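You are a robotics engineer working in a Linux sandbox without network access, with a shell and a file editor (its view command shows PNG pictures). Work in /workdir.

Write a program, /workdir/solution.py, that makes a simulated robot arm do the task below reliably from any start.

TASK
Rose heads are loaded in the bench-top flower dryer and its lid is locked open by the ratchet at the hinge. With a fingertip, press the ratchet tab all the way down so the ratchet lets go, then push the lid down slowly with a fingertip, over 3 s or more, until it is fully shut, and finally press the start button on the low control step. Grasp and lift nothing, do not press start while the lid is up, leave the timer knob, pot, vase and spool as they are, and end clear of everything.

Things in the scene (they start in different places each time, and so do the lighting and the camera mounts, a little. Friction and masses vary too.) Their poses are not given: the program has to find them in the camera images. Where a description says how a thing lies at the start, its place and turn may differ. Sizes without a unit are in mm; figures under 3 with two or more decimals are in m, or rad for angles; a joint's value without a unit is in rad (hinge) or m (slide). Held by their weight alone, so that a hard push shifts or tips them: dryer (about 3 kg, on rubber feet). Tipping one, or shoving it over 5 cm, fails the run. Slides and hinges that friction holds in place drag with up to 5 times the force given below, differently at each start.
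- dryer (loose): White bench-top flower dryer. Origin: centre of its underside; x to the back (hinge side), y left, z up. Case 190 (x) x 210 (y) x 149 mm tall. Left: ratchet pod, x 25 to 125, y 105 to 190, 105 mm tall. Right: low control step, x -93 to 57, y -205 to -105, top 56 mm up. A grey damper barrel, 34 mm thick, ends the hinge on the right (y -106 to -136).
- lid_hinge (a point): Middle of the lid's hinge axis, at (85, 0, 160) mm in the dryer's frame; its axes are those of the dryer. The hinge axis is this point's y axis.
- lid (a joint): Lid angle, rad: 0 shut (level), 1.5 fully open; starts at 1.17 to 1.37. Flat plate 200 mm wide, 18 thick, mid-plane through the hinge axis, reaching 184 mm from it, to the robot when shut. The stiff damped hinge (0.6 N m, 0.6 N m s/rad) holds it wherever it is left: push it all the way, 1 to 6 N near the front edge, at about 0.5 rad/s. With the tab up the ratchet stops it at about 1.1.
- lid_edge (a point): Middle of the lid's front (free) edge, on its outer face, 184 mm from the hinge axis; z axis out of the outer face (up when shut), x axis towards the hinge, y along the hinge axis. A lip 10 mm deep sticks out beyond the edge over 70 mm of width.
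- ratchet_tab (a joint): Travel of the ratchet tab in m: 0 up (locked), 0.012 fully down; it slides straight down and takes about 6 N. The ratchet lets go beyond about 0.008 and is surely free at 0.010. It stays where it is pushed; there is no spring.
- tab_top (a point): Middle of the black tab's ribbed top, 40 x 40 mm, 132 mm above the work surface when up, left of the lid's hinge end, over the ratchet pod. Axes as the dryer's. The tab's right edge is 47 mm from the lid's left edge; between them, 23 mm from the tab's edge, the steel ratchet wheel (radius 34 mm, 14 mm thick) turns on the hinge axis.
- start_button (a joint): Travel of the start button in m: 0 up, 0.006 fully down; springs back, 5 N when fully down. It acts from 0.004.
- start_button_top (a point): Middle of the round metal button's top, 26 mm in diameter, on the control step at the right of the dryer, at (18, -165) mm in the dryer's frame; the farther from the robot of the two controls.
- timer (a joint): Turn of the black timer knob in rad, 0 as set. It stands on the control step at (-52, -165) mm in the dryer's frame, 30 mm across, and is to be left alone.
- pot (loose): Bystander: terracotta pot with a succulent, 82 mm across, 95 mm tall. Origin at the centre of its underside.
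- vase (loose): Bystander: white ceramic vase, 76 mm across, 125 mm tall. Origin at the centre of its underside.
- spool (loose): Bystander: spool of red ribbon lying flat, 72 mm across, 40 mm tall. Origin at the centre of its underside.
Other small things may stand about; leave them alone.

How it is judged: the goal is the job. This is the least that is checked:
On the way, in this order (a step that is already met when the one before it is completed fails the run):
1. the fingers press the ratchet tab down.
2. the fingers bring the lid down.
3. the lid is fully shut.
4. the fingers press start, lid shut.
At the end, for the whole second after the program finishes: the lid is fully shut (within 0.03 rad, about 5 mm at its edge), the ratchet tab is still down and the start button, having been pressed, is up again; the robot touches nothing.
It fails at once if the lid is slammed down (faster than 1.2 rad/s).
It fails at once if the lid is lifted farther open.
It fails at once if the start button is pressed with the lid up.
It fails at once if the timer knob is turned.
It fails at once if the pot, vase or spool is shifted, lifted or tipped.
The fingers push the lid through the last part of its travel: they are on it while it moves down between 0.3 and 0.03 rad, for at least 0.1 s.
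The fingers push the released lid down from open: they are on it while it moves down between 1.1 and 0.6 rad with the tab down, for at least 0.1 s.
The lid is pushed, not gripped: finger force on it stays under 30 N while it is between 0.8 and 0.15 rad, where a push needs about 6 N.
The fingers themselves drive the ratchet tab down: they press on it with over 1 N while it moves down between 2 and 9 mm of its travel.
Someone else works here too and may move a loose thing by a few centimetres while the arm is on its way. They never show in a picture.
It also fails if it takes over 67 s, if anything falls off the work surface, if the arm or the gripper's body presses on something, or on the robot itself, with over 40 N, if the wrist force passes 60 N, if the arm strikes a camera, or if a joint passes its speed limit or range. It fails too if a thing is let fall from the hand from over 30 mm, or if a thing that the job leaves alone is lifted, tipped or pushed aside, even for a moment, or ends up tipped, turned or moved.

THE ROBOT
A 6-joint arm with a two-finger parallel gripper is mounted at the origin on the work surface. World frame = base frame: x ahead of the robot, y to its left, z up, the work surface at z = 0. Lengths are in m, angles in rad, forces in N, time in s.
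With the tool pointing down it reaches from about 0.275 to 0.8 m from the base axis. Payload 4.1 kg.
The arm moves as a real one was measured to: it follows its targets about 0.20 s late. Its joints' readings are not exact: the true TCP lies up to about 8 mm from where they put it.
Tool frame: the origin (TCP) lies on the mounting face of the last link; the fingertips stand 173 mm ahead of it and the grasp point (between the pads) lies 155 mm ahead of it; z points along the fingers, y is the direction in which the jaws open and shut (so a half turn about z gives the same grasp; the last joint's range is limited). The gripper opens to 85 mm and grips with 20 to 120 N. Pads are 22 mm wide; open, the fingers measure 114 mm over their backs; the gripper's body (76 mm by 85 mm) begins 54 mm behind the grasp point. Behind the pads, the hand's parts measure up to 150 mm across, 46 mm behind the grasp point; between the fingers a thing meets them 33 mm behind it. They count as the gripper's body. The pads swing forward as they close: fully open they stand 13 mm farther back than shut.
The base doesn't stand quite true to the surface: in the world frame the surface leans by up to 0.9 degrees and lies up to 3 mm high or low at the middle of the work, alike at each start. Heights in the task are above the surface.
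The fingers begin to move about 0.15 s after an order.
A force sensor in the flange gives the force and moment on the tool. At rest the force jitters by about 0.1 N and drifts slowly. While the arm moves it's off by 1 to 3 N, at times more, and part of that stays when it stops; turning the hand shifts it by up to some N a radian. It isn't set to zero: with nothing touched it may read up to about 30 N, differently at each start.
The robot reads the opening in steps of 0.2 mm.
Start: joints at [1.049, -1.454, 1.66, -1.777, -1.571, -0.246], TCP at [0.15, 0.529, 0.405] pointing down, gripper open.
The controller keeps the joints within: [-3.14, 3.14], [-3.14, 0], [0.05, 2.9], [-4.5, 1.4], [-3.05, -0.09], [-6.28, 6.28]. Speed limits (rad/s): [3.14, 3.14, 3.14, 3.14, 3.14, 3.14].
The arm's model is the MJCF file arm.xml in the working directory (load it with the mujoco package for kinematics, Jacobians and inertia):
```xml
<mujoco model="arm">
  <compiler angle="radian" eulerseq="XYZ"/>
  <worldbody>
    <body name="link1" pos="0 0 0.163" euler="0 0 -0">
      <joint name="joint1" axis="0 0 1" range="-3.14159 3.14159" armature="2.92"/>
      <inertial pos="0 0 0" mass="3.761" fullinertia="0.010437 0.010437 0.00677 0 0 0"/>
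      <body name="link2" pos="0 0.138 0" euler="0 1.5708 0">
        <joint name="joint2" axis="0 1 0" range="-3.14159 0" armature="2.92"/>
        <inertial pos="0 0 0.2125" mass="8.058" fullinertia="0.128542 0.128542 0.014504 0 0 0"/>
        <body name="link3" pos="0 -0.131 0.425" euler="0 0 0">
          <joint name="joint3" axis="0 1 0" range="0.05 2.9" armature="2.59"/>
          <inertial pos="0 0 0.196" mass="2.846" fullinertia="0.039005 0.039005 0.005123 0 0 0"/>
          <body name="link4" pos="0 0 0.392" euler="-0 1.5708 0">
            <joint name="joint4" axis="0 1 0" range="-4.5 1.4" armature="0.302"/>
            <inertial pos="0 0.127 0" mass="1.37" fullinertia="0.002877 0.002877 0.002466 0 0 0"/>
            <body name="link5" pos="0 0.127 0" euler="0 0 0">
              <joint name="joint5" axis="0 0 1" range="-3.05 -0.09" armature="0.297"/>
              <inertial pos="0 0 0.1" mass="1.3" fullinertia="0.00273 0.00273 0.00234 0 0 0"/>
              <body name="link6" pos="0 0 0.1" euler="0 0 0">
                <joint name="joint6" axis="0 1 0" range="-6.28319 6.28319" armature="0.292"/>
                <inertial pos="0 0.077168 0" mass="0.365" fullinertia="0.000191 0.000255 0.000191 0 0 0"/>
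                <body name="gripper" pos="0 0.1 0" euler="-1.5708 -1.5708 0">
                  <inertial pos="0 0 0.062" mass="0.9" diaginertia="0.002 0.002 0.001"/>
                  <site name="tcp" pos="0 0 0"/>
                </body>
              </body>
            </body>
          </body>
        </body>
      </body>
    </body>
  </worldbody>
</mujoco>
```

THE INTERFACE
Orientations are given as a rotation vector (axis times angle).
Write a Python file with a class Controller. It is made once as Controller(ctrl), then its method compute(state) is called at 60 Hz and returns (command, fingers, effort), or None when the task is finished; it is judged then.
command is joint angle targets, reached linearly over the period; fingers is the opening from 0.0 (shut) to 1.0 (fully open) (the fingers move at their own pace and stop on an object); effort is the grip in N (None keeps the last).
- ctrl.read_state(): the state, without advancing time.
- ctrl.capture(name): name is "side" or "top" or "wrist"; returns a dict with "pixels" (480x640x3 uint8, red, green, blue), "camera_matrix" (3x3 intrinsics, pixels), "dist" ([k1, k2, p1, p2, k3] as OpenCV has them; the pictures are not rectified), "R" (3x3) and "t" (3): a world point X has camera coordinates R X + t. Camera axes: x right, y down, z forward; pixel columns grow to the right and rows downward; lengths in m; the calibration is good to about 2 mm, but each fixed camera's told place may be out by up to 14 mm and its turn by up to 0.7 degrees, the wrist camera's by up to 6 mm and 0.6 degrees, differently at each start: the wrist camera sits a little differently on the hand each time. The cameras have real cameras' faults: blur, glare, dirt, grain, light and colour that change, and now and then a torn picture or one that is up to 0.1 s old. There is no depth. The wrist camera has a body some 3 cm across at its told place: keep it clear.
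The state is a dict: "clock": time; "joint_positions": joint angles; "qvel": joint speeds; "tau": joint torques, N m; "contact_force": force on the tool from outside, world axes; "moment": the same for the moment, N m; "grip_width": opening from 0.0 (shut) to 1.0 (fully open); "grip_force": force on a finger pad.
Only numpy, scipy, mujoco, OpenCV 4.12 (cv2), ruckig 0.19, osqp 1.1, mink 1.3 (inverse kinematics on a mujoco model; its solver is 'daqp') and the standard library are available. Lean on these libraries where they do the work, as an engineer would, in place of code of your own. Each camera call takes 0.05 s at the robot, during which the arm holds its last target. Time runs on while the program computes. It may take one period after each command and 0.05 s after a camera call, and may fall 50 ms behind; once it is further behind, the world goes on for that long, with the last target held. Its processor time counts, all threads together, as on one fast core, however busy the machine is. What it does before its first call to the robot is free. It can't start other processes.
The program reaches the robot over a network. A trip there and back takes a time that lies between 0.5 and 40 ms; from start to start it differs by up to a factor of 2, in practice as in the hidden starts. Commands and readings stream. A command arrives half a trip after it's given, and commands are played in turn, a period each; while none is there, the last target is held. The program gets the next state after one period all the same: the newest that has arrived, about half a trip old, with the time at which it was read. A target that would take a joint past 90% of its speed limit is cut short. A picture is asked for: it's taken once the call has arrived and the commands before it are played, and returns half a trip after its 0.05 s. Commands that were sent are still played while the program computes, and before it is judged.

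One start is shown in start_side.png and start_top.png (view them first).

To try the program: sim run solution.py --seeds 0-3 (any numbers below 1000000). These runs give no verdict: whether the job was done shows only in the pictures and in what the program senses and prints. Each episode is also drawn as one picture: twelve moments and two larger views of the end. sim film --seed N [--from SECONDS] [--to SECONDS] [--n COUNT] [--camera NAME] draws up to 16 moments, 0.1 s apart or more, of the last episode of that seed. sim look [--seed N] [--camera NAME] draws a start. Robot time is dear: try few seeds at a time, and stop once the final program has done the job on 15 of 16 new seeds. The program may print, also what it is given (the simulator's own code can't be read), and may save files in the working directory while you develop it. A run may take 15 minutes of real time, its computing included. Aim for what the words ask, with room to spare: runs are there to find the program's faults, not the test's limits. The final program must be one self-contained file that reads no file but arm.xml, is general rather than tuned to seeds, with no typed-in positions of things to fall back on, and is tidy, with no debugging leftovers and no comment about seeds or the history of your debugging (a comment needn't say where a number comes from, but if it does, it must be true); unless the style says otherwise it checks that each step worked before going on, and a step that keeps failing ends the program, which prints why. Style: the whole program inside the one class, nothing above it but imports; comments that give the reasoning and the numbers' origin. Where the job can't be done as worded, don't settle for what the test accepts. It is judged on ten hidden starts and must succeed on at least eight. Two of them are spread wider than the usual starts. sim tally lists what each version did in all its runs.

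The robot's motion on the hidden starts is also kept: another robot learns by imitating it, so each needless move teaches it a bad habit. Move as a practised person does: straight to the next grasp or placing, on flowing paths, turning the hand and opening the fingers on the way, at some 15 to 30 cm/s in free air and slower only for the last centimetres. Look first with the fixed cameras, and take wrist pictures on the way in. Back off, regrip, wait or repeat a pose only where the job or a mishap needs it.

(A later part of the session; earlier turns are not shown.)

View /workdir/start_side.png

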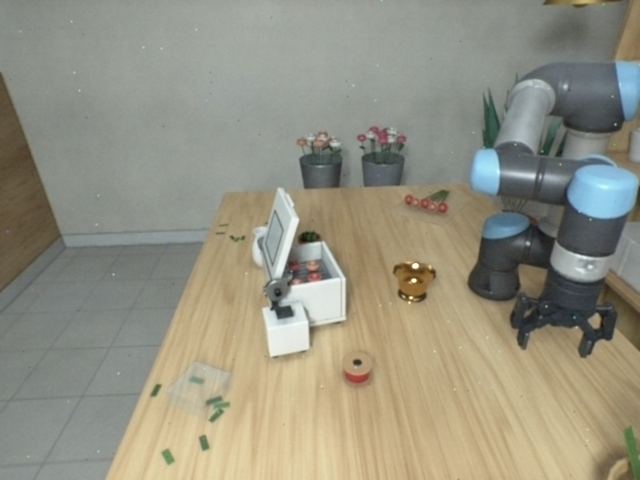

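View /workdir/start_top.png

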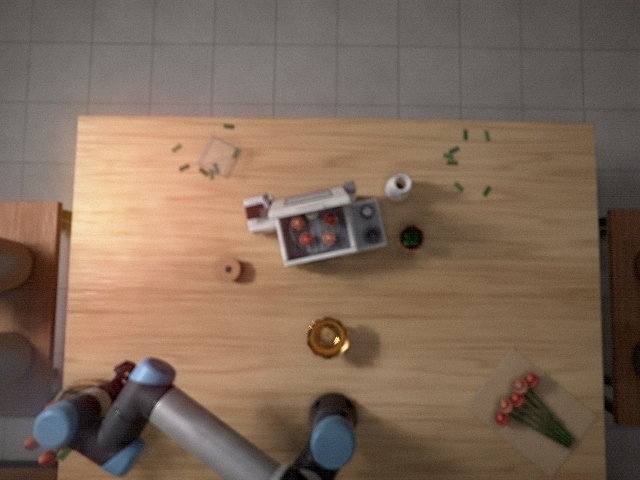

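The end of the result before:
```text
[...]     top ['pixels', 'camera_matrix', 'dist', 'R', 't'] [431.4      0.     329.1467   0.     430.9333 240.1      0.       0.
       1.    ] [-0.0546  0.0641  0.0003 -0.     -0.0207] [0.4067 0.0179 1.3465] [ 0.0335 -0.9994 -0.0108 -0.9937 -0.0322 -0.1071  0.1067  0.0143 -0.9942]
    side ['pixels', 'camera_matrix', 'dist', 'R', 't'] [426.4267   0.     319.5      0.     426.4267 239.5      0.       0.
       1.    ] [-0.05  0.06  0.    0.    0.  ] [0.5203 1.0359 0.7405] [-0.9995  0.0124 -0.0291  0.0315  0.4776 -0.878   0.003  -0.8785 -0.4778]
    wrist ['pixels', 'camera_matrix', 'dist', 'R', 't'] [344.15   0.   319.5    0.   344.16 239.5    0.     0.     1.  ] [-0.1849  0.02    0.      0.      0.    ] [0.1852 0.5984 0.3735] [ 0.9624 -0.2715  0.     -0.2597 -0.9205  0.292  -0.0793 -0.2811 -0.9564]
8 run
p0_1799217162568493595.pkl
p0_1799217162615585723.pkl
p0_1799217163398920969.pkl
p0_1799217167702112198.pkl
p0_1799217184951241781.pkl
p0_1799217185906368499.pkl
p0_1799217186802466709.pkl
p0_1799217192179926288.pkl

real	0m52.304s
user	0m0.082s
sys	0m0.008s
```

```bash
cd /workdir; ls -R run | head; cat > dev/v0.py <<'E'
import pickle,glob,cv2,numpy as np
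fs=sorted(glob.glob('data/p0_*.pkl'))
for n,(x0,y0,x1,y1) in dict(top=(200,130,460,330),side=(180,160,460,390)).items():
    ims=[]
    for f in fs:
        d=pickle.load(open(f,'rb'))
        ims.append(cv2.resize(d[n][0]['pixels'][y0:y1,x0:x1,::-1],None,fx=2,fy=2,interpolation=cv2.INTER_CUBIC))
    ims.append(ims[0]*0)
    cv2.imwrite(f'pics/m_{n}.png',np.vstack([np.hstack(ims[i:i+3]) for i in (0,3,6)]))
E
python dev/v0.py
```

View /workdir/pics/m_top.png

View /workdir/pics/m_side.png

```text
ls: cannot access 'run': No such file or directory
```

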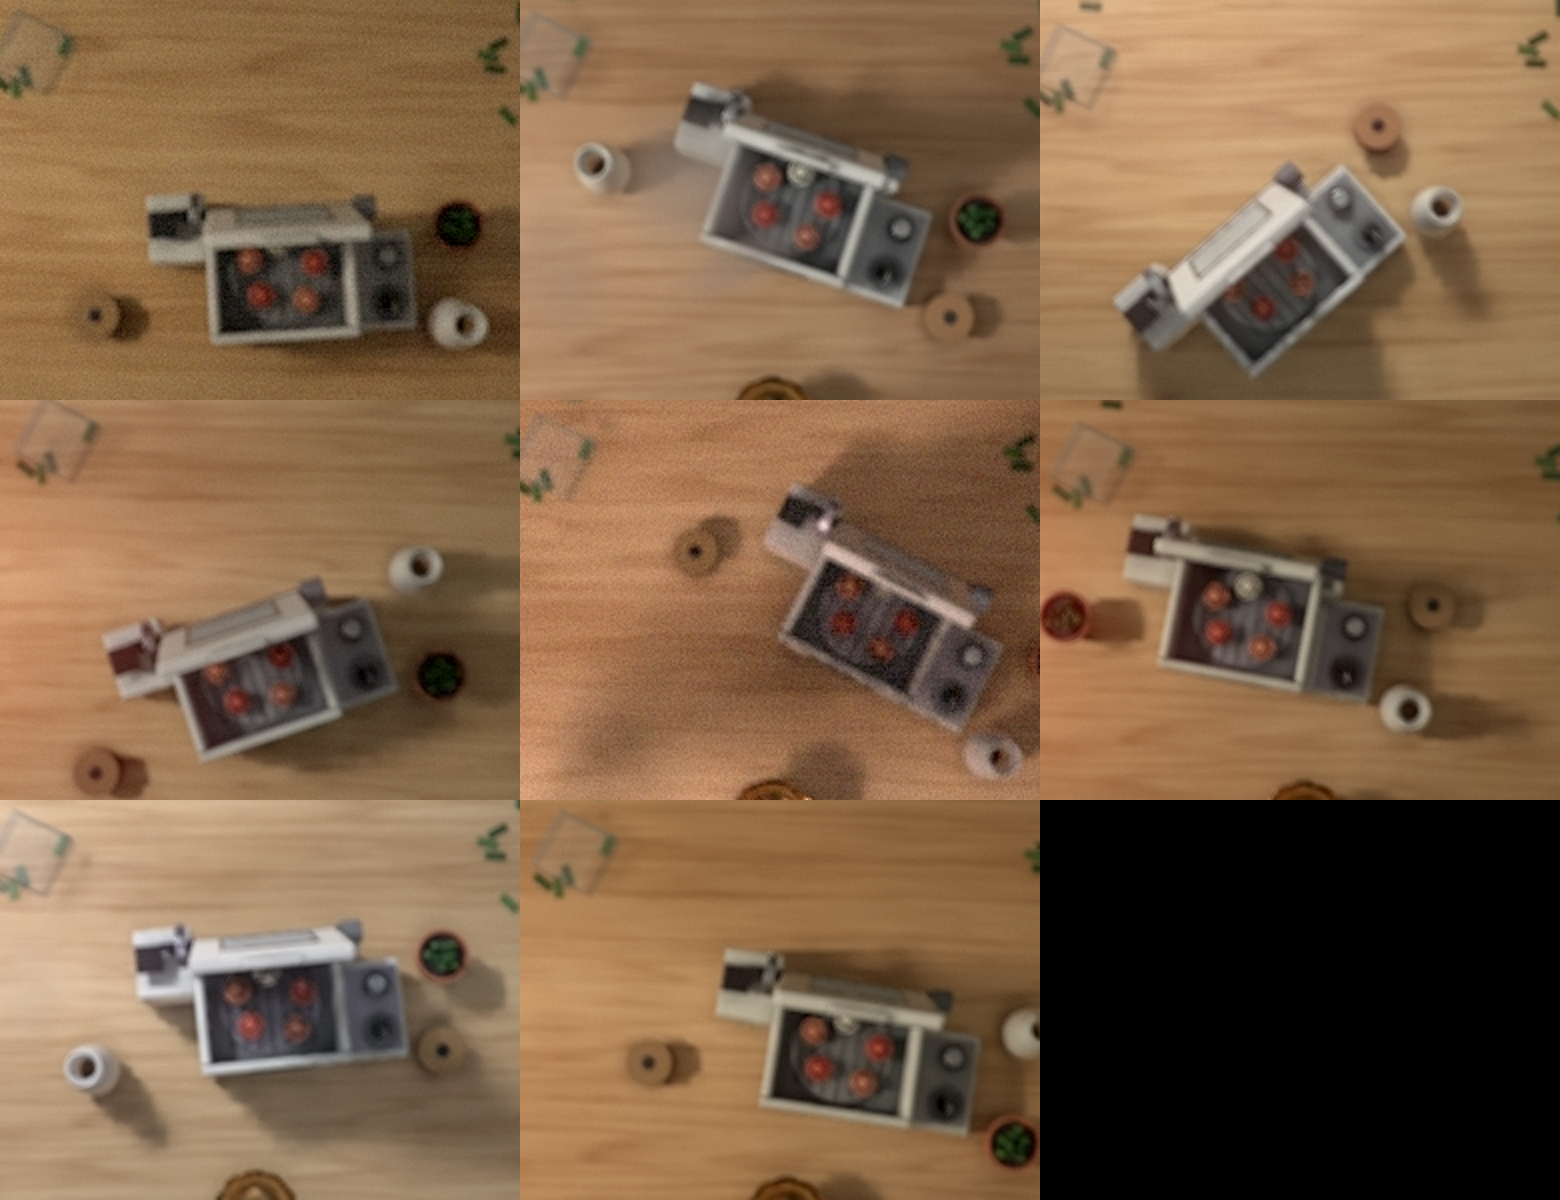

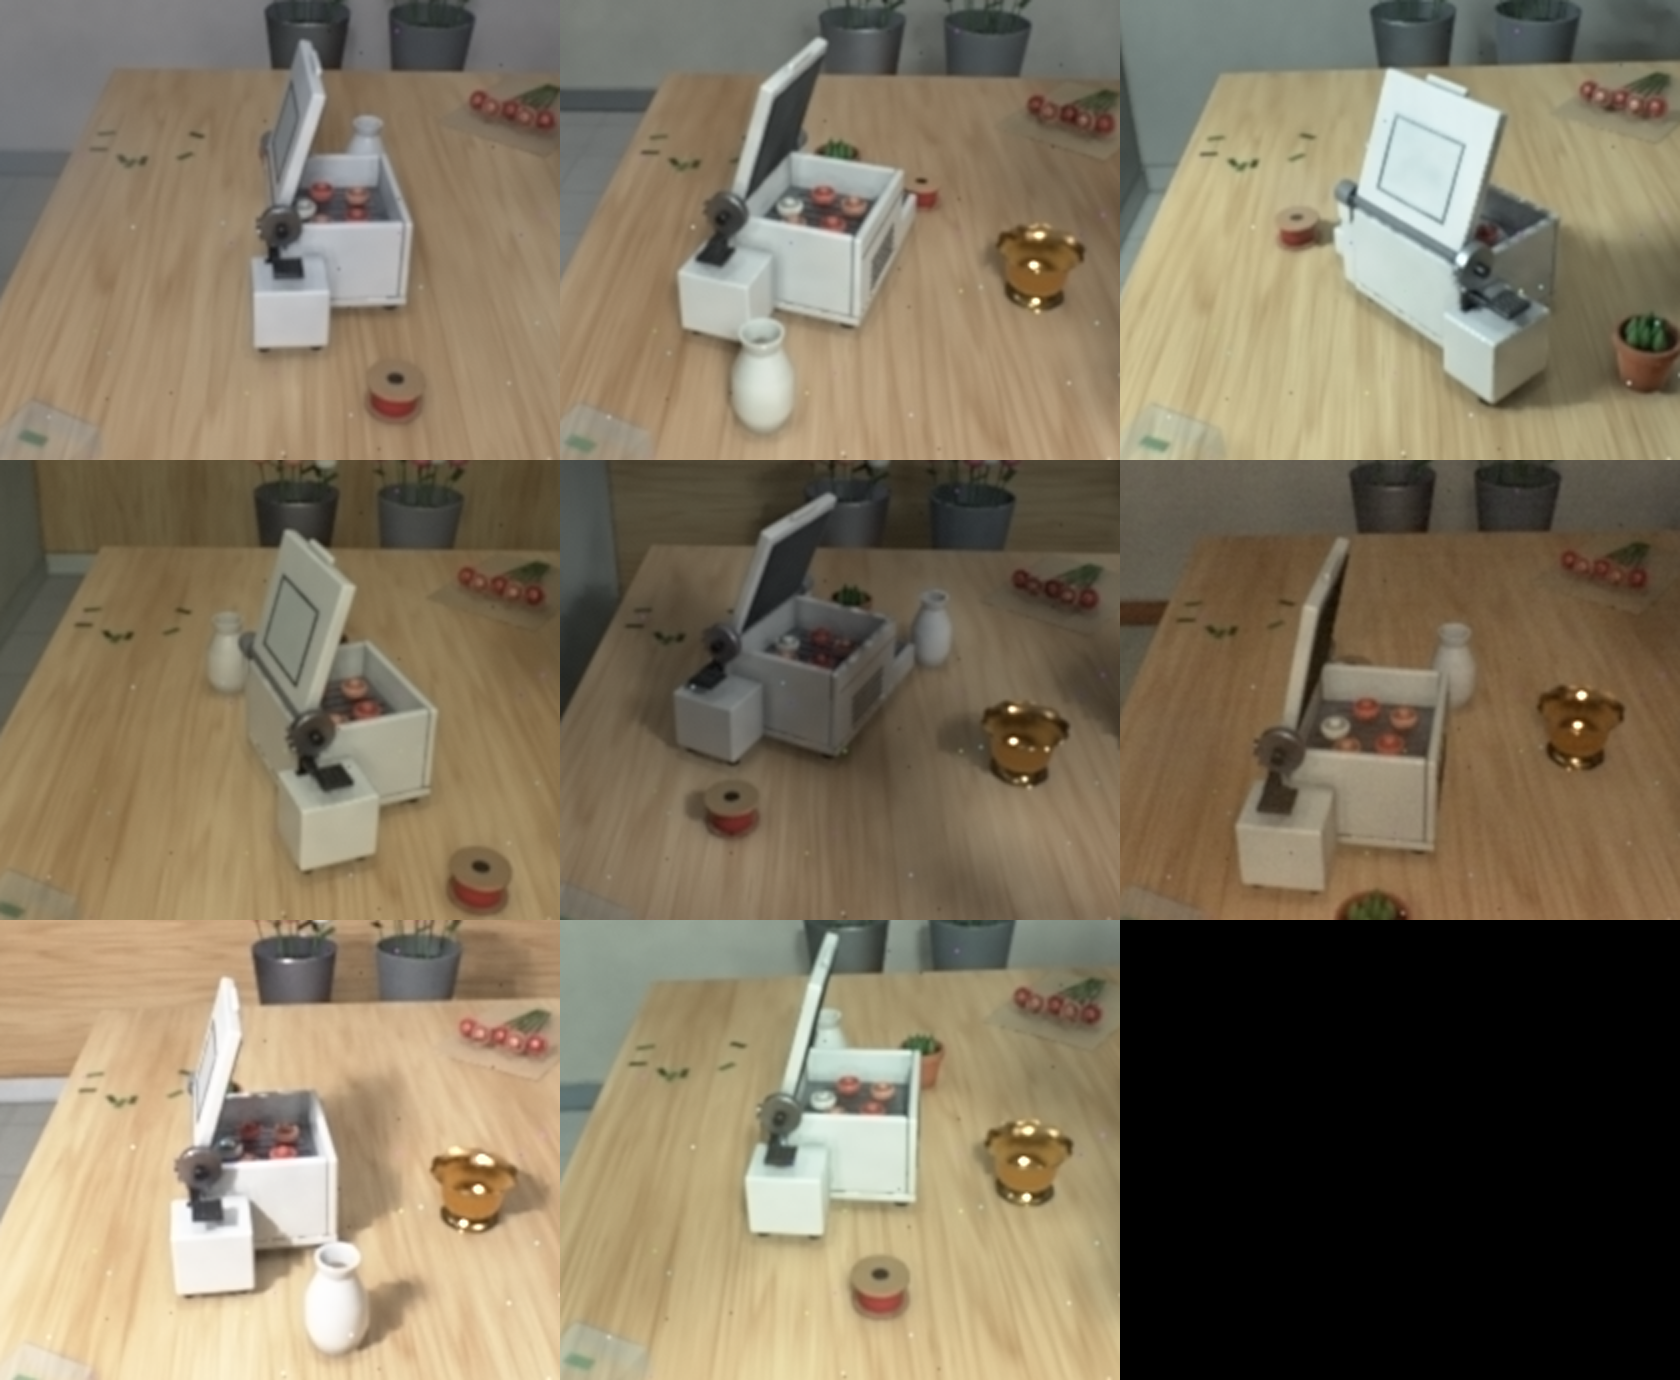

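```bash
cd /workdir; cat > dev/coarse.py <<'E'
import numpy as np, cv2
def proj(c,X):
    P=X@c['R'].T+c['t']; x=P[...,0]/P[...,2]; y=P[...,1]/P[...,2]
    k1,k2,p1,p2,k3=c['dist']; r=x*x+y*y; f=1+r*(k1+r*(k2+r*k3)); K=c['camera_matrix']
    return np.stack([K[0,0]*(x*f+2*p1*x*y+p2*(r+2*x*x))+K[0,2],K[1,1]*(y*f+p1*(r+2*y*y)+2*p2*x*y)+K[1,2]],-1)
SEG=[(149,(-95,-105),(-95,105)),(149,(-95,105),(25,105)),(149,(-95,-105),(25,-105)),
 (149,(-85,-95),(-85,95)),(149,(-85,95),(10,95)),(149,(-85,-95),(10,-95)),
 (105,(25,190),(125,190)),(105,(25,120),(25,190)),(105,(125,120),(125,190)),
 (56,(-93,-205),(57,-205)),(56,(-93,-205),(-93,-120)),(56,(57,-205),(57,-140))]
def coarse(c):
    s=.004; xs=np.arange(0.0,1.1,s); ys=np.arange(-.65,.65,s); X,Y=np.meshgrid(xs,ys,indexing='ij')
    im=np.log(cv2.GaussianBlur(c['pixels'].astype(np.float32),(0,0),.8)+10)
    im=np.dstack([im.mean(2),2*(im[...,0]-im[...,2])])
    G={}
    for z in (56,105,149):
        uv=proj(c,np.dstack([X,Y,X*0+z/1e3])).astype(np.float32)
        o=cv2.remap(im,uv,None,cv2.INTER_LINEAR,borderMode=cv2.BORDER_REPLICATE)
        G[z]=(cv2.Sobel(o,-1,0,1)/8,cv2.Sobel(o,-1,1,0)/8)
    m=70; best=[]
    for yaw in np.radians(np.arange(-80,81,2.5)):
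        R=np.array([[np.cos(yaw),-np.sin(yaw)],[np.sin(yaw),np.cos(yaw)]])
        E={}
        for z,(gx,gy) in G.items():
            a=gx*np.float32(R[0,0])+gy*np.float32(R[1,0]); b=gx*np.float32(R[0,1])+gy*np.float32(R[1,1])
            a=cv2.magnitude(a[...,0].copy(),a[...,1].copy()); b=cv2.magnitude(b[...,0].copy(),b[...,1].copy())
            d=(a-b)/(a+b+.08); E[z]=d
        S=0;n=0
        for z,p,q in SEG:
            p=np.array(p);q=np.array(q);k=int(np.linalg.norm(q-p)/12)
            for f in (np.arange(k)+.5)/k:
                i,j=np.round(R@(p+f*(q-p))/1e3/s).astype(int)
                e=E[z][m+i:len(xs)-m+i,m+j:len(ys)-m+j]
                S=S+e if p[0]==q[0] else S-e; n+=1
        i,j=np.unravel_index(S.argmax(),S.shape); best.append((S[i,j]/n,xs[m+i],ys[m+j],yaw))
    return max(best),best
if __name__=='__main__':
    import glob,pickle,time
    for f in sorted(glob.glob('data/p0_*.pkl')):
        d=pickle.load(open(f,'rb'))
        for c in d['top']:
            t=time.time(); b,al=coarse(c); print(np.round(b,3),round(max(a[0] for a in al if abs(a[3]-b[3])>.25),3),round(time.time()-t,2))
E
python dev/coarse.py
python - <<'E'
import mujoco,numpy as np,pickle,glob
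m=mujoco.MjModel.from_xml_path('arm.xml');d=mujoco.MjData(m)
D=pickle.load(open(sorted(glob.glob('data/p0_*'))[0],'rb'))
d.qpos[:]=D['st']['joint_positions'];mujoco.mj_forward(m,d)
R=d.site_xmat[0].reshape(3,3);p=d.site_xpos[0];c=D['wrist'][0]
np.set_printoptions(precision=4,suppress=True)
print(R,p,R.T@(-c['R'].T@c['t']-p),c['R']@R,sep='\n')
E
```

```text
[ 0.59   0.476 -0.018  0.087] 0.247 0.87
[ 0.592  0.476 -0.018  0.087] 0.24 0.74
[ 0.551  0.572 -0.006 -0.349] 0.277 0.69
[ 0.55   0.572 -0.006 -0.349] 0.281 0.81
[0.574 0.452 0.086 0.698] 0.235 0.71
[0.574 0.452 0.086 0.698] 0.235 0.88
[0.58  0.44  0.042 0.349] 0.25 0.88
[0.58  0.44  0.042 0.349] 0.248 0.87
[ 0.498  0.556 -0.126 -0.436] 0.233 0.72
[ 0.506  0.556 -0.126 -0.436] 0.219 0.92
[ 0.613  0.548  0.118 -0.175] 0.299 0.96
[ 0.617  0.548  0.118 -0.175] 0.305 0.95
[ 0.55   0.556 -0.002  0.087] 0.231 0.88
[ 0.551  0.556 -0.002  0.087] 0.236 0.87
[ 0.622  0.5   -0.054 -0.131] 0.237 0.89
[ 0.619  0.5   -0.054 -0.131] 0.24 0.9
[[ 0.2723  0.9622  0.    ]
 [ 0.9622 -0.2723 -0.    ]
 [-0.      0.     -1.    ]]
[0.1497 0.5292 0.4047]
[0.0763 0.0152 0.0312]
[[ 0.0008  1.     -0.    ]
 [-0.9564  0.0008 -0.292 ]
 [-0.292   0.0003  0.9564]]
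```

```bash
cd /workdir; cat > dev/probe1.py <<E
$(sed '/^if __name__/,$d' dev/coarse.py)
import mujoco,pickle,time
from scipy.spatial.transform import Rotation as Ro
class Controller:
    def __init__(s,c):
        s.c=c; s.m=mujoco.MjModel.from_xml_path('arm.xml'); s.d=mujoco.MjData(s.m); s.g=s.run(); s.log=[]; s.pics=[]
    def fk(s,q):
        s.d.qpos[:]=q; mujoco.mj_kinematics(s.m,s.d); mujoco.mj_comPos(s.m,s.d); R=s.d.site_xmat[0].reshape(3,3).copy(); return s.d.site_xpos[0]+.173*R[:,2],R
    def ik(s,p,R,q):
        for _ in range(5):
            a,A=s.fk(q); J=np.zeros((6,6)); mujoco.mj_jac(s.m,s.d,J[:3],J[3:],a,s.m.nbody-1)
            q=q+np.linalg.solve(J,np.r_[p-a,Ro.from_matrix(R@A.T).as_rotvec()])
        return q
    def move(s,p,R,v=.2):
        a,A=s.fk(s.q); w=Ro.from_matrix(R@A.T).as_rotvec(); n=int(60*max(.7,1.5*np.linalg.norm(p-a)/v))
        for i in range(1,n+1):
            u=i/n;u=u*u*(3-2*u); s.q=s.ik(a+u*(p-a),Ro.from_rotvec(u*w).as_matrix()@A,s.q); yield
    def snap(s,names=('wrist',)):
        for i in range(25): yield
        for n in names: s.pics.append((n,s.st,s.c.capture(n)))
    def run(s):
        s.q=s.st['joint_positions'].copy()
        for n in ('top','side'): s.pics.append((n,s.st,s.c.capture(n)))
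        (_,x,y,a),_=coarse(s.pics[0][2]); Rd=Ro.from_rotvec([0,0,a]).as_matrix()
        W=lambda *p: np.array([x,y,0])+Rd@np.array(p)/1e3
        R=Rd@np.array([[0,1,0],[1,0,0],[0,0,-1.]])
        for p in [(80,260,290),(80,185,260),(80,180,180),(80,180,390),(60,30,390),(0,-170,390),(10,-185,250),(10,-185,170)]:
            yield from s.move(W(*p),R); yield from s.snap(('wrist','top','side') if p[2]==180 else ('wrist',))
        pickle.dump((s.pics,s.log,(x,y,a)),open('/workdir/data/p1_%d.pkl'%time.time_ns(),'wb'))
    def compute(s,st):
        s.st=st
        try: next(s.g)
        except StopIteration: return None
        s.log.append((st,s.q.copy())); return s.q,0.,40
E
sim run dev/probe1.py --seeds 0-1
cat > dev/v1.py <<'E'
import pickle,glob,cv2,numpy as np
for k,f in enumerate(sorted(glob.glob('data/p1_*.pkl'))):
    pics,log,_=pickle.load(open(f,'rb'))
    ims=[c['pixels'][...,::-1] for n,s,c in pics if n=='wrist']+[pics[6][2]['pixels'][...,::-1]]
    cv2.imwrite(f'pics/w{k}.png',np.vstack([np.hstack(ims[i:i+3]) for i in (0,3,6)]))
E
python dev/v1.py
```

View /workdir/pics/w0.png

View /workdir/pics/w1.png

```text
seed 0: ran (18.15 s, 0.32 s of it while the program computed)
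  peaks (forces smoothed over 0.04 s; joint_speed as a share of its limit): {'wrist_N': 0.72, 'joint_speed': 0.21}
seed 1: ran (15.24 s, 0.35 s of it while the program computed)
  peaks (forces smoothed over 0.04 s; joint_speed as a share of its limit): {'wrist_N': 0.71, 'joint_speed': 0.34}
seed 0 drawn, picture: /workdir/pics/film_10_0.png
seed 1 drawn, picture: /workdir/pics/film_10_1.png
2 run
```

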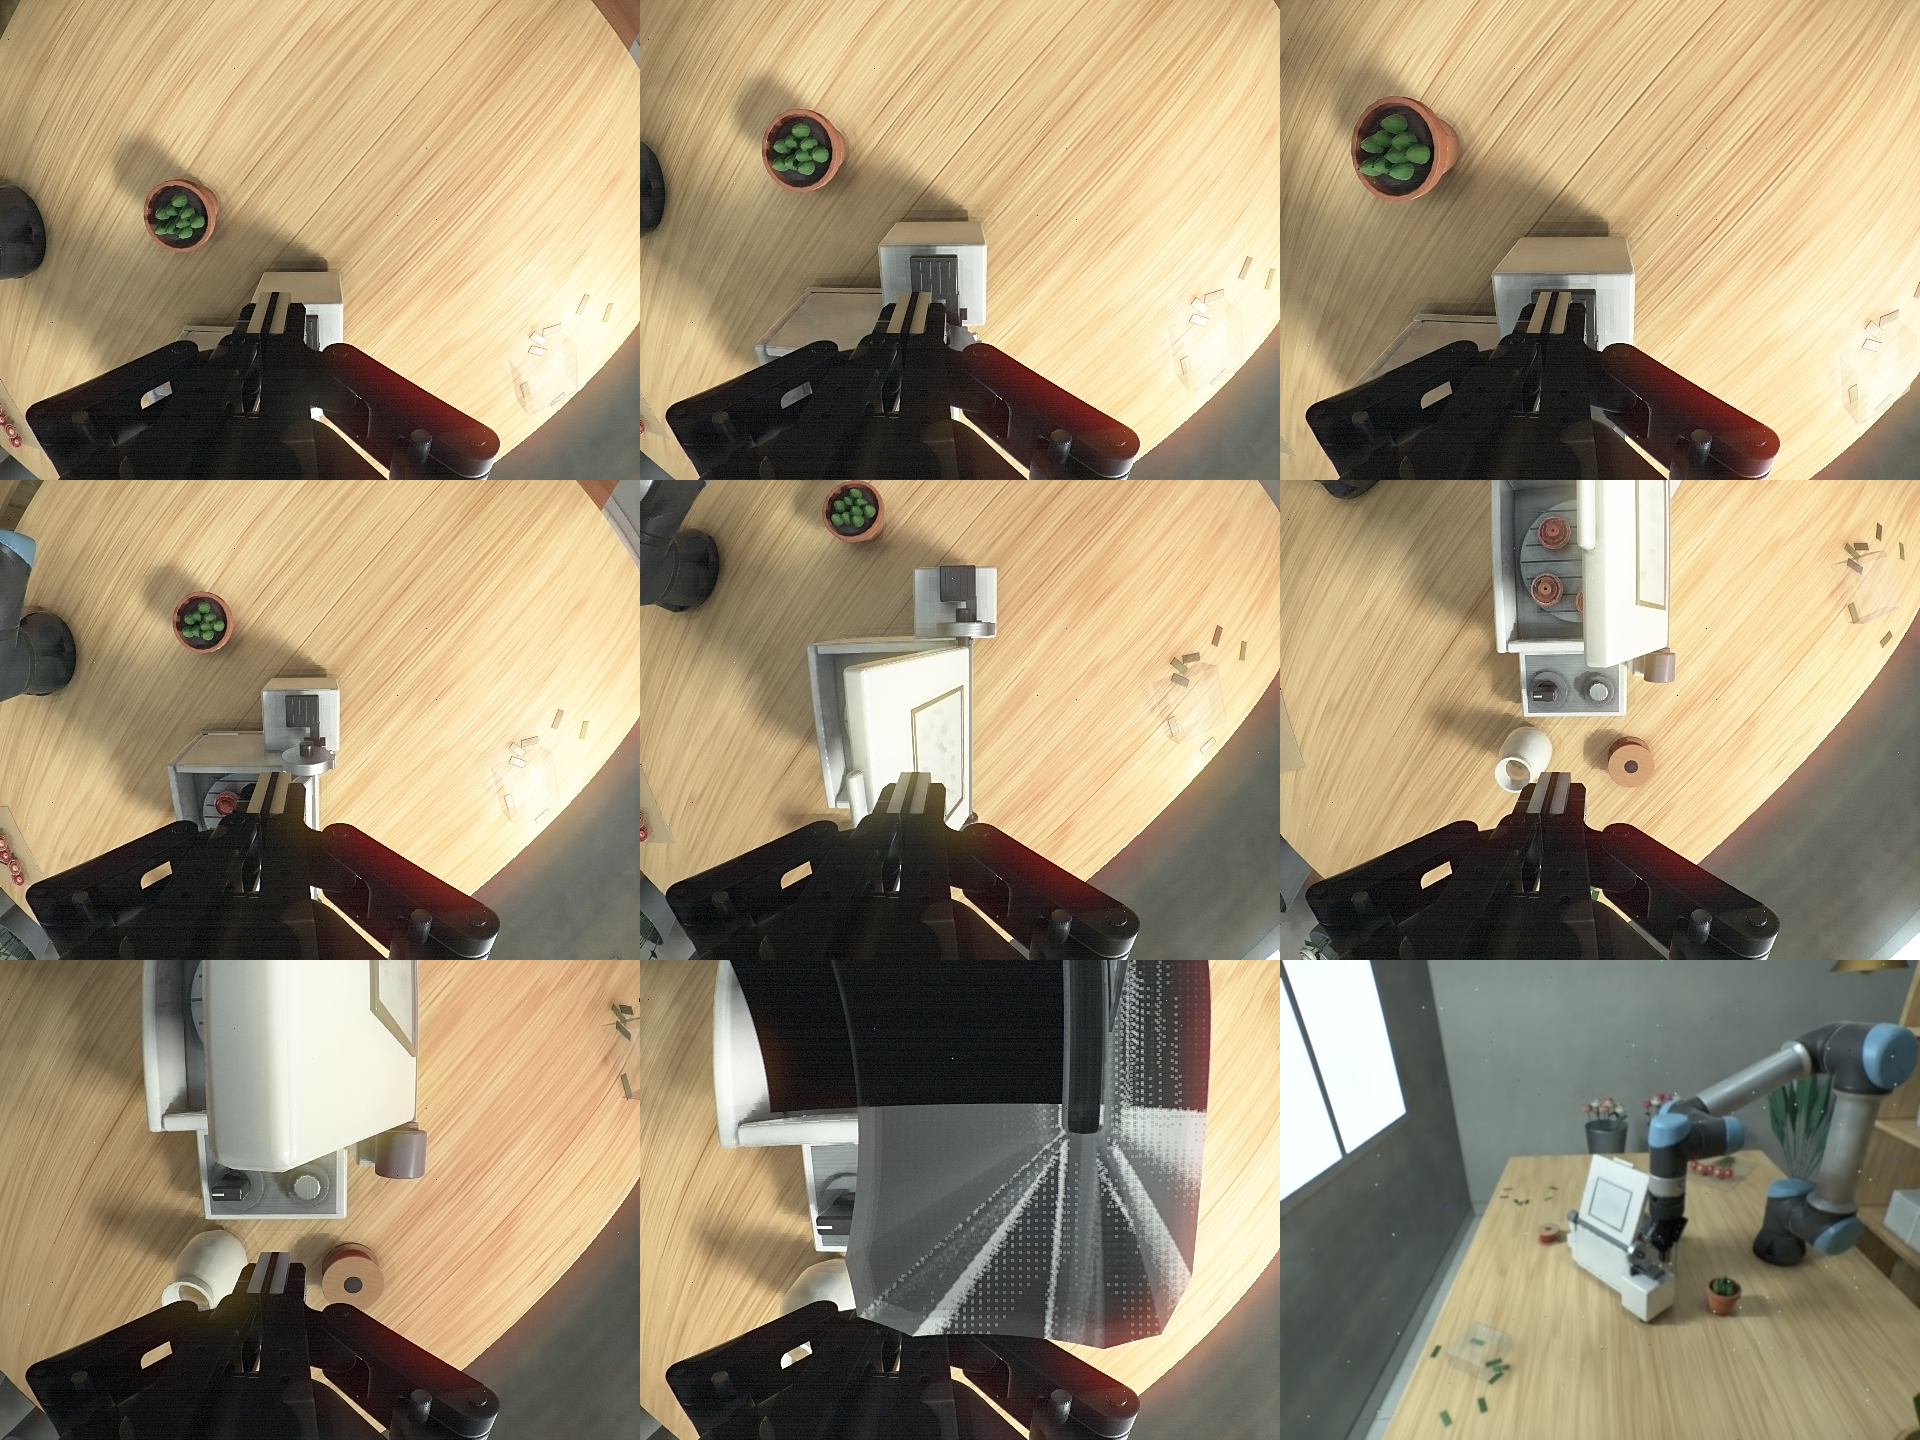

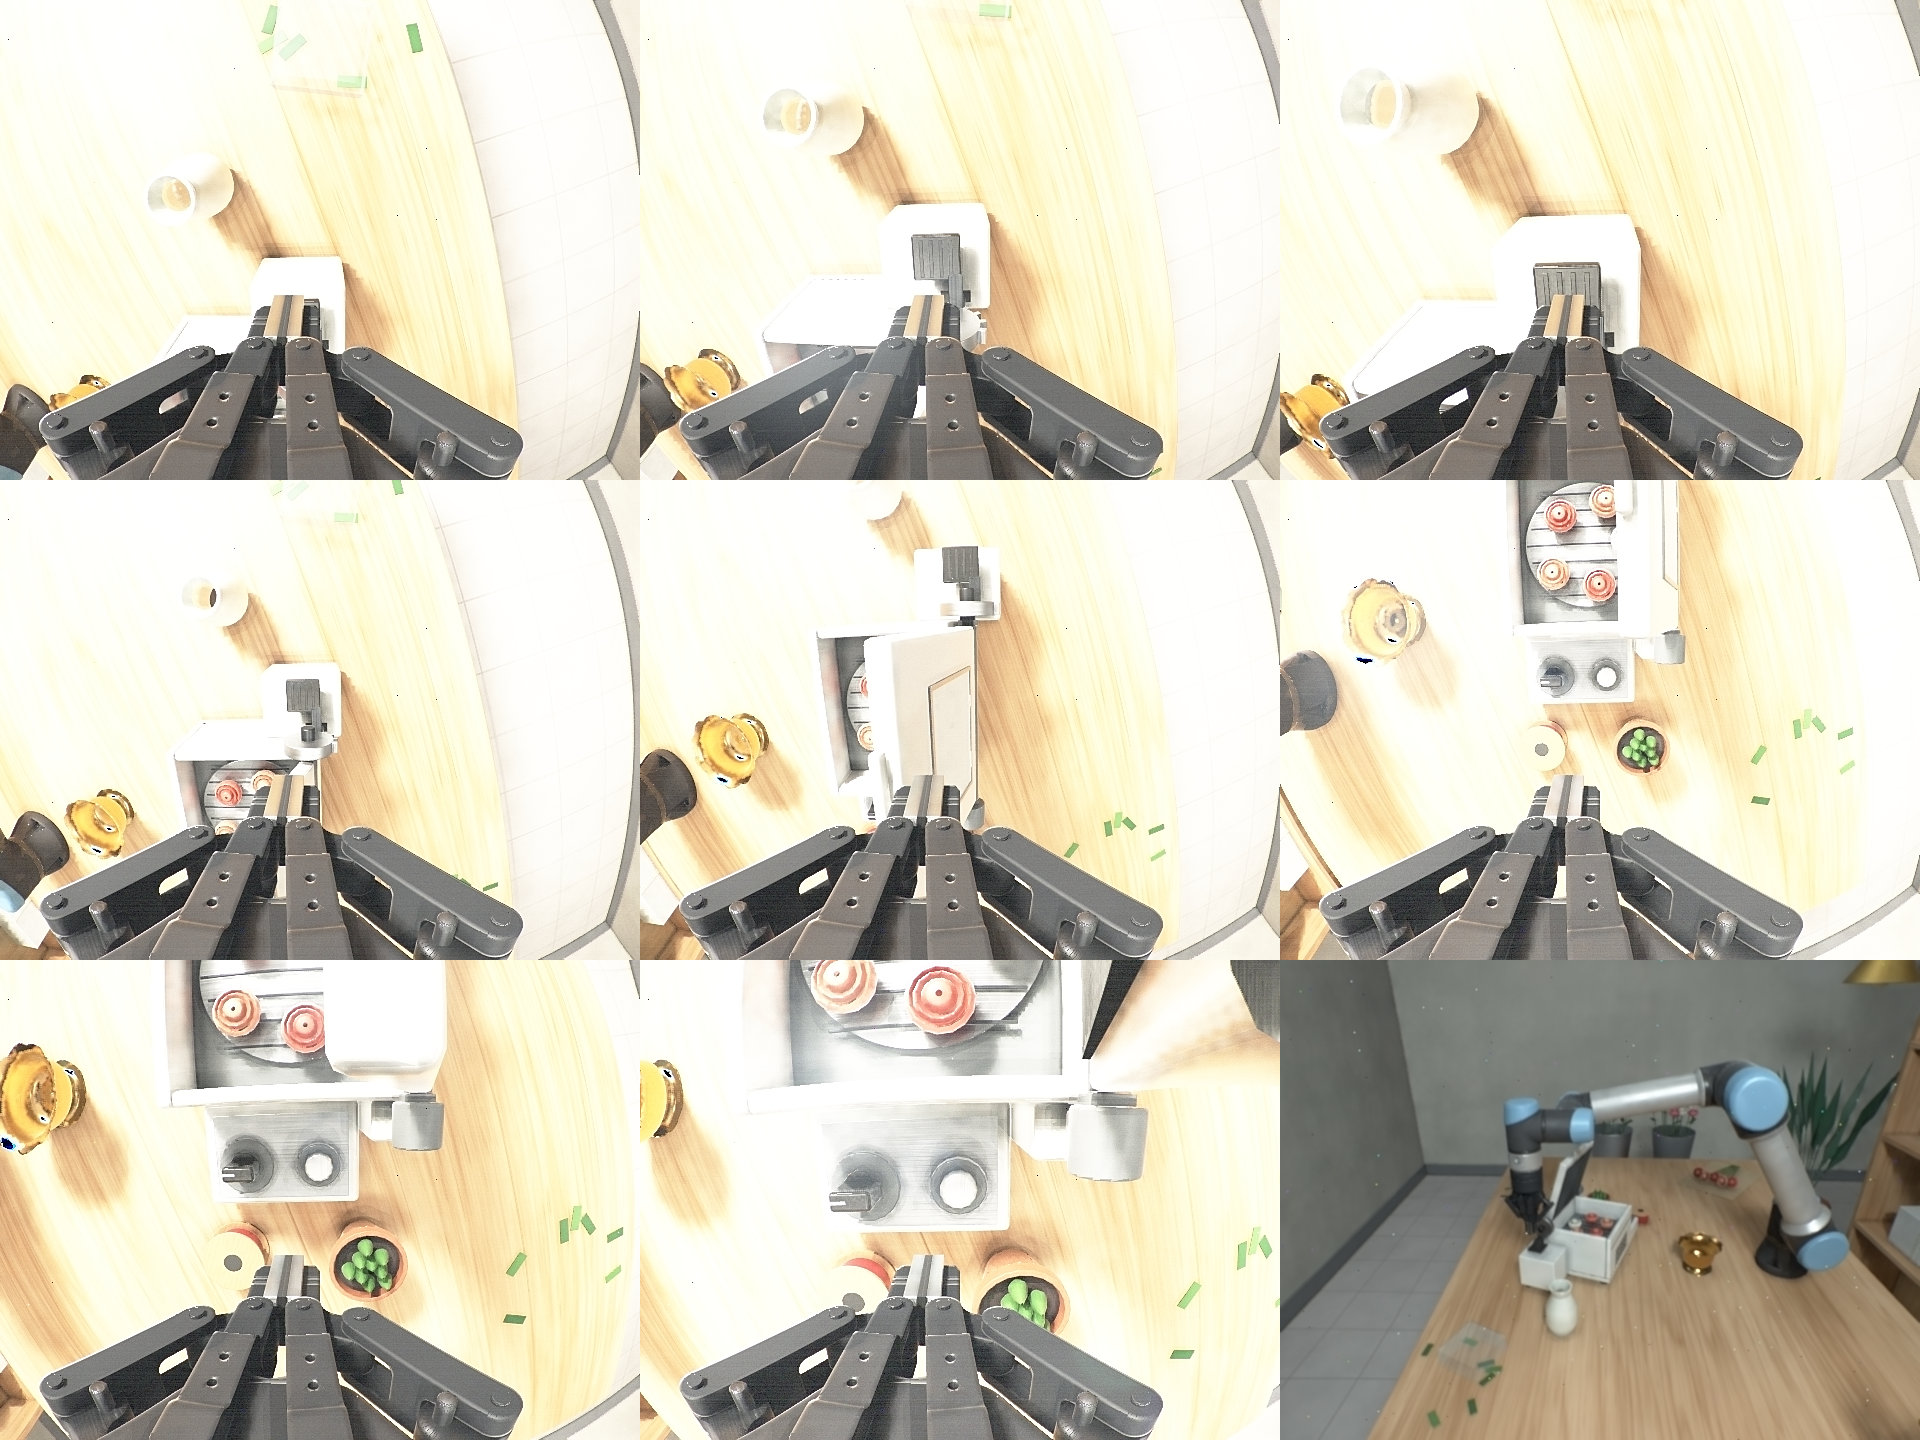

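```bash
cd /workdir; cat > dev/a1.py <<'E'
import pickle,glob,cv2,numpy as np
from scipy.optimize import least_squares
from scipy.signal import lsim
np.set_printoptions(precision=4,suppress=True,linewidth=150)
ims=[]
for k,f in enumerate(sorted(glob.glob('data/p1_*.pkl'))):
    pics,log,_=pickle.load(open(f,'rb'))
    t=np.array([s['clock'] for s,q in log]);Q=np.array([q for s,q in log]);A=np.array([s['joint_positions'] for s,q in log]);F=np.array([s['contact_force'] for s,q in log])
    dt=np.diff(t); print('gaps',dt[dt>.02], np.median(dt))
    tt=np.arange(t[1],t[-1],.004)
    for j in range(6):
        def r(p):
            u=np.interp(tt-p[0],t,Q[:,j]); y=lsim(([1],[p[1]*p[2],p[1]+p[2],1]),u-u[0],tt-tt[0])[1]+u[0]
            return np.interp(t[1:],tt,y)-A[1:,j]
        o=least_squares(r,[.1,.08,.02],bounds=(1e-3,1)); print(j,o.x,o.fun.std())
    print((F-F[0])[::25].T.round(1)); print('jit',np.diff(F,axis=0).std(0), log[-1][0]['grip_width'],[ (round(s['clock'],2),round(s['grip_width'],2)) for s,q in log[:70:10]])
    W=[c['pixels'][...,::-1] for n,s,c in pics if n=='wrist']
    z=lambda im,x,y:cv2.resize(im[y:y+160,x:x+200],None,fx=3,fy=3,interpolation=cv2.INTER_CUBIC)
    ims.append(np.hstack([z(W[1],180,200),z(W[6],180,160) if k==0 else z(W[7],180,160),z(pics[5][2]['pixels'][...,::-1],220,150)]))
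cv2.imwrite('pics/z.png',np.vstack(ims))
E
python dev/a1.py
```

View /workdir/pics/z.png

```text
gaps [0.4917 0.0833 0.075  0.2    0.0833 0.0834 0.075  0.0833] 0.01670000000000016
0 [0.0629 0.0991 0.0485] 4.64314981154413e-05
1 [0.0733 0.1035 0.0337] 7.129374569168387e-05
2 [0.0642 0.1023 0.0441] 5.623059305180157e-05
3 [0.0563 0.1027 0.0516] 5.6051243478935956e-05
4 [0.1  0.08 0.02] 3.1102515228671415e-05
5 [0.0601 0.1047 0.0457] 0.00010584921877773782
[[ 0.  -0.1  0.4  1.3  2.4  3.   1.9  2.3  2.7  2.1  3.   2.8  3.   2.   2.7  3.1  2.6  2.4  1.6  3.6  2.9  3.2  4.   3.7  3.3  3.4  2.7  2.2  2.5
   3.1  2.9]
 [ 0.   1.   2.4  2.9  6.   6.3  6.3  6.1  5.9  6.5  5.9  6.3  5.7  6.8  6.3  5.6  5.6  5.9  6.   5.9  6.   6.2  6.   6.1  6.1  6.   5.7  6.6  6.2
   6.2  5.8]
 [ 0.  -0.2  1.1 -0.2 -0.7 -0.6 -0.5  0.8 -0.6  0.1  0.6  0.8 -0.5 -0.4 -0.9 -0.5 -0.2  0.3 -0.2 -0.3 -0.1 -0.2 -0.1 -0.4 -0.3  0.   0.4  0.9  0.9
   1.2 -0.5]]
jit [0.3879 0.3832 0.3948] 0.0 [(0.0, 1.0), (0.64, 0.99), (0.81, 0.73), (0.97, 0.44), (1.14, 0.13), (1.31, 0.0), (1.48, 0.0)]
gaps [0.45   0.0833 0.0833 0.2084 0.0834 0.0833 0.0834 0.0833] 0.01670000000000016
0 [0.0742 0.1002 0.0444] 3.368957567993788e-05
1 [0.0709 0.0994 0.0486] 8.982947305597205e-05
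2 [0.071  0.1024 0.0455] 7.898649375295895e-05
3 [0.0649 0.1028 0.0512] 5.5036783974966935e-05
4 [0.1  0.08 0.02] 2.7068677934844163e-05
5 [0.0663 0.103  0.0496] 2.8452324844658468e-05
[[ 0.  -0.2 -0.6 -1.  -0.9 -0.7  0.3 -0.5  0.1  0.2  0.4  0.3  0.3  0.2  0.4  0.2  0.4  0.1  0.5  0.4 -0.2  0.1  0.5  0.7  0.6  0.2  0.4  1.2  0.8
   1.7  0.9  0.3  0.3 -0.1 -0.4  0.1  0.8  0.2]
 [ 0.   0.1  0.3  0.5  0.3 -0.1  1.  -1.  -0.5 -0.7  0.5 -0.2 -0.3  0.   0.5 -0.2  0.8 -0.4  0.4 -0.3 -0.5  0.   0.1 -0.3 -0.   0.6 -0.7  0.2  1.6
  -0.3 -0.1  0.   0.9 -0.   0.4 -0.3 -0.8 -0.4]
 [ 0.   0.2  0.  -0.4 -0.  -0.4 -0.1  0.1  0.2 -0.4 -0.1 -0.5 -0.3 -0.4  0.6 -0.1  0.1  0.2  0.1 -0.7 -0.3 -0.8  0.1 -0.5  0.  -0.3  0.4 -0.5 -0.2
   0.4 -0.   0.2  0.6  0.7 -0.1 -0.   1.  -0.7]]
jit [0.3884 0.4028 0.3824] 0.0 [(0.0, 1.0), (0.6, 1.0), (0.77, 0.75), (0.93, 0.45), (1.1, 0.14), (1.27, 0.0), (1.43, 0.0)]
```

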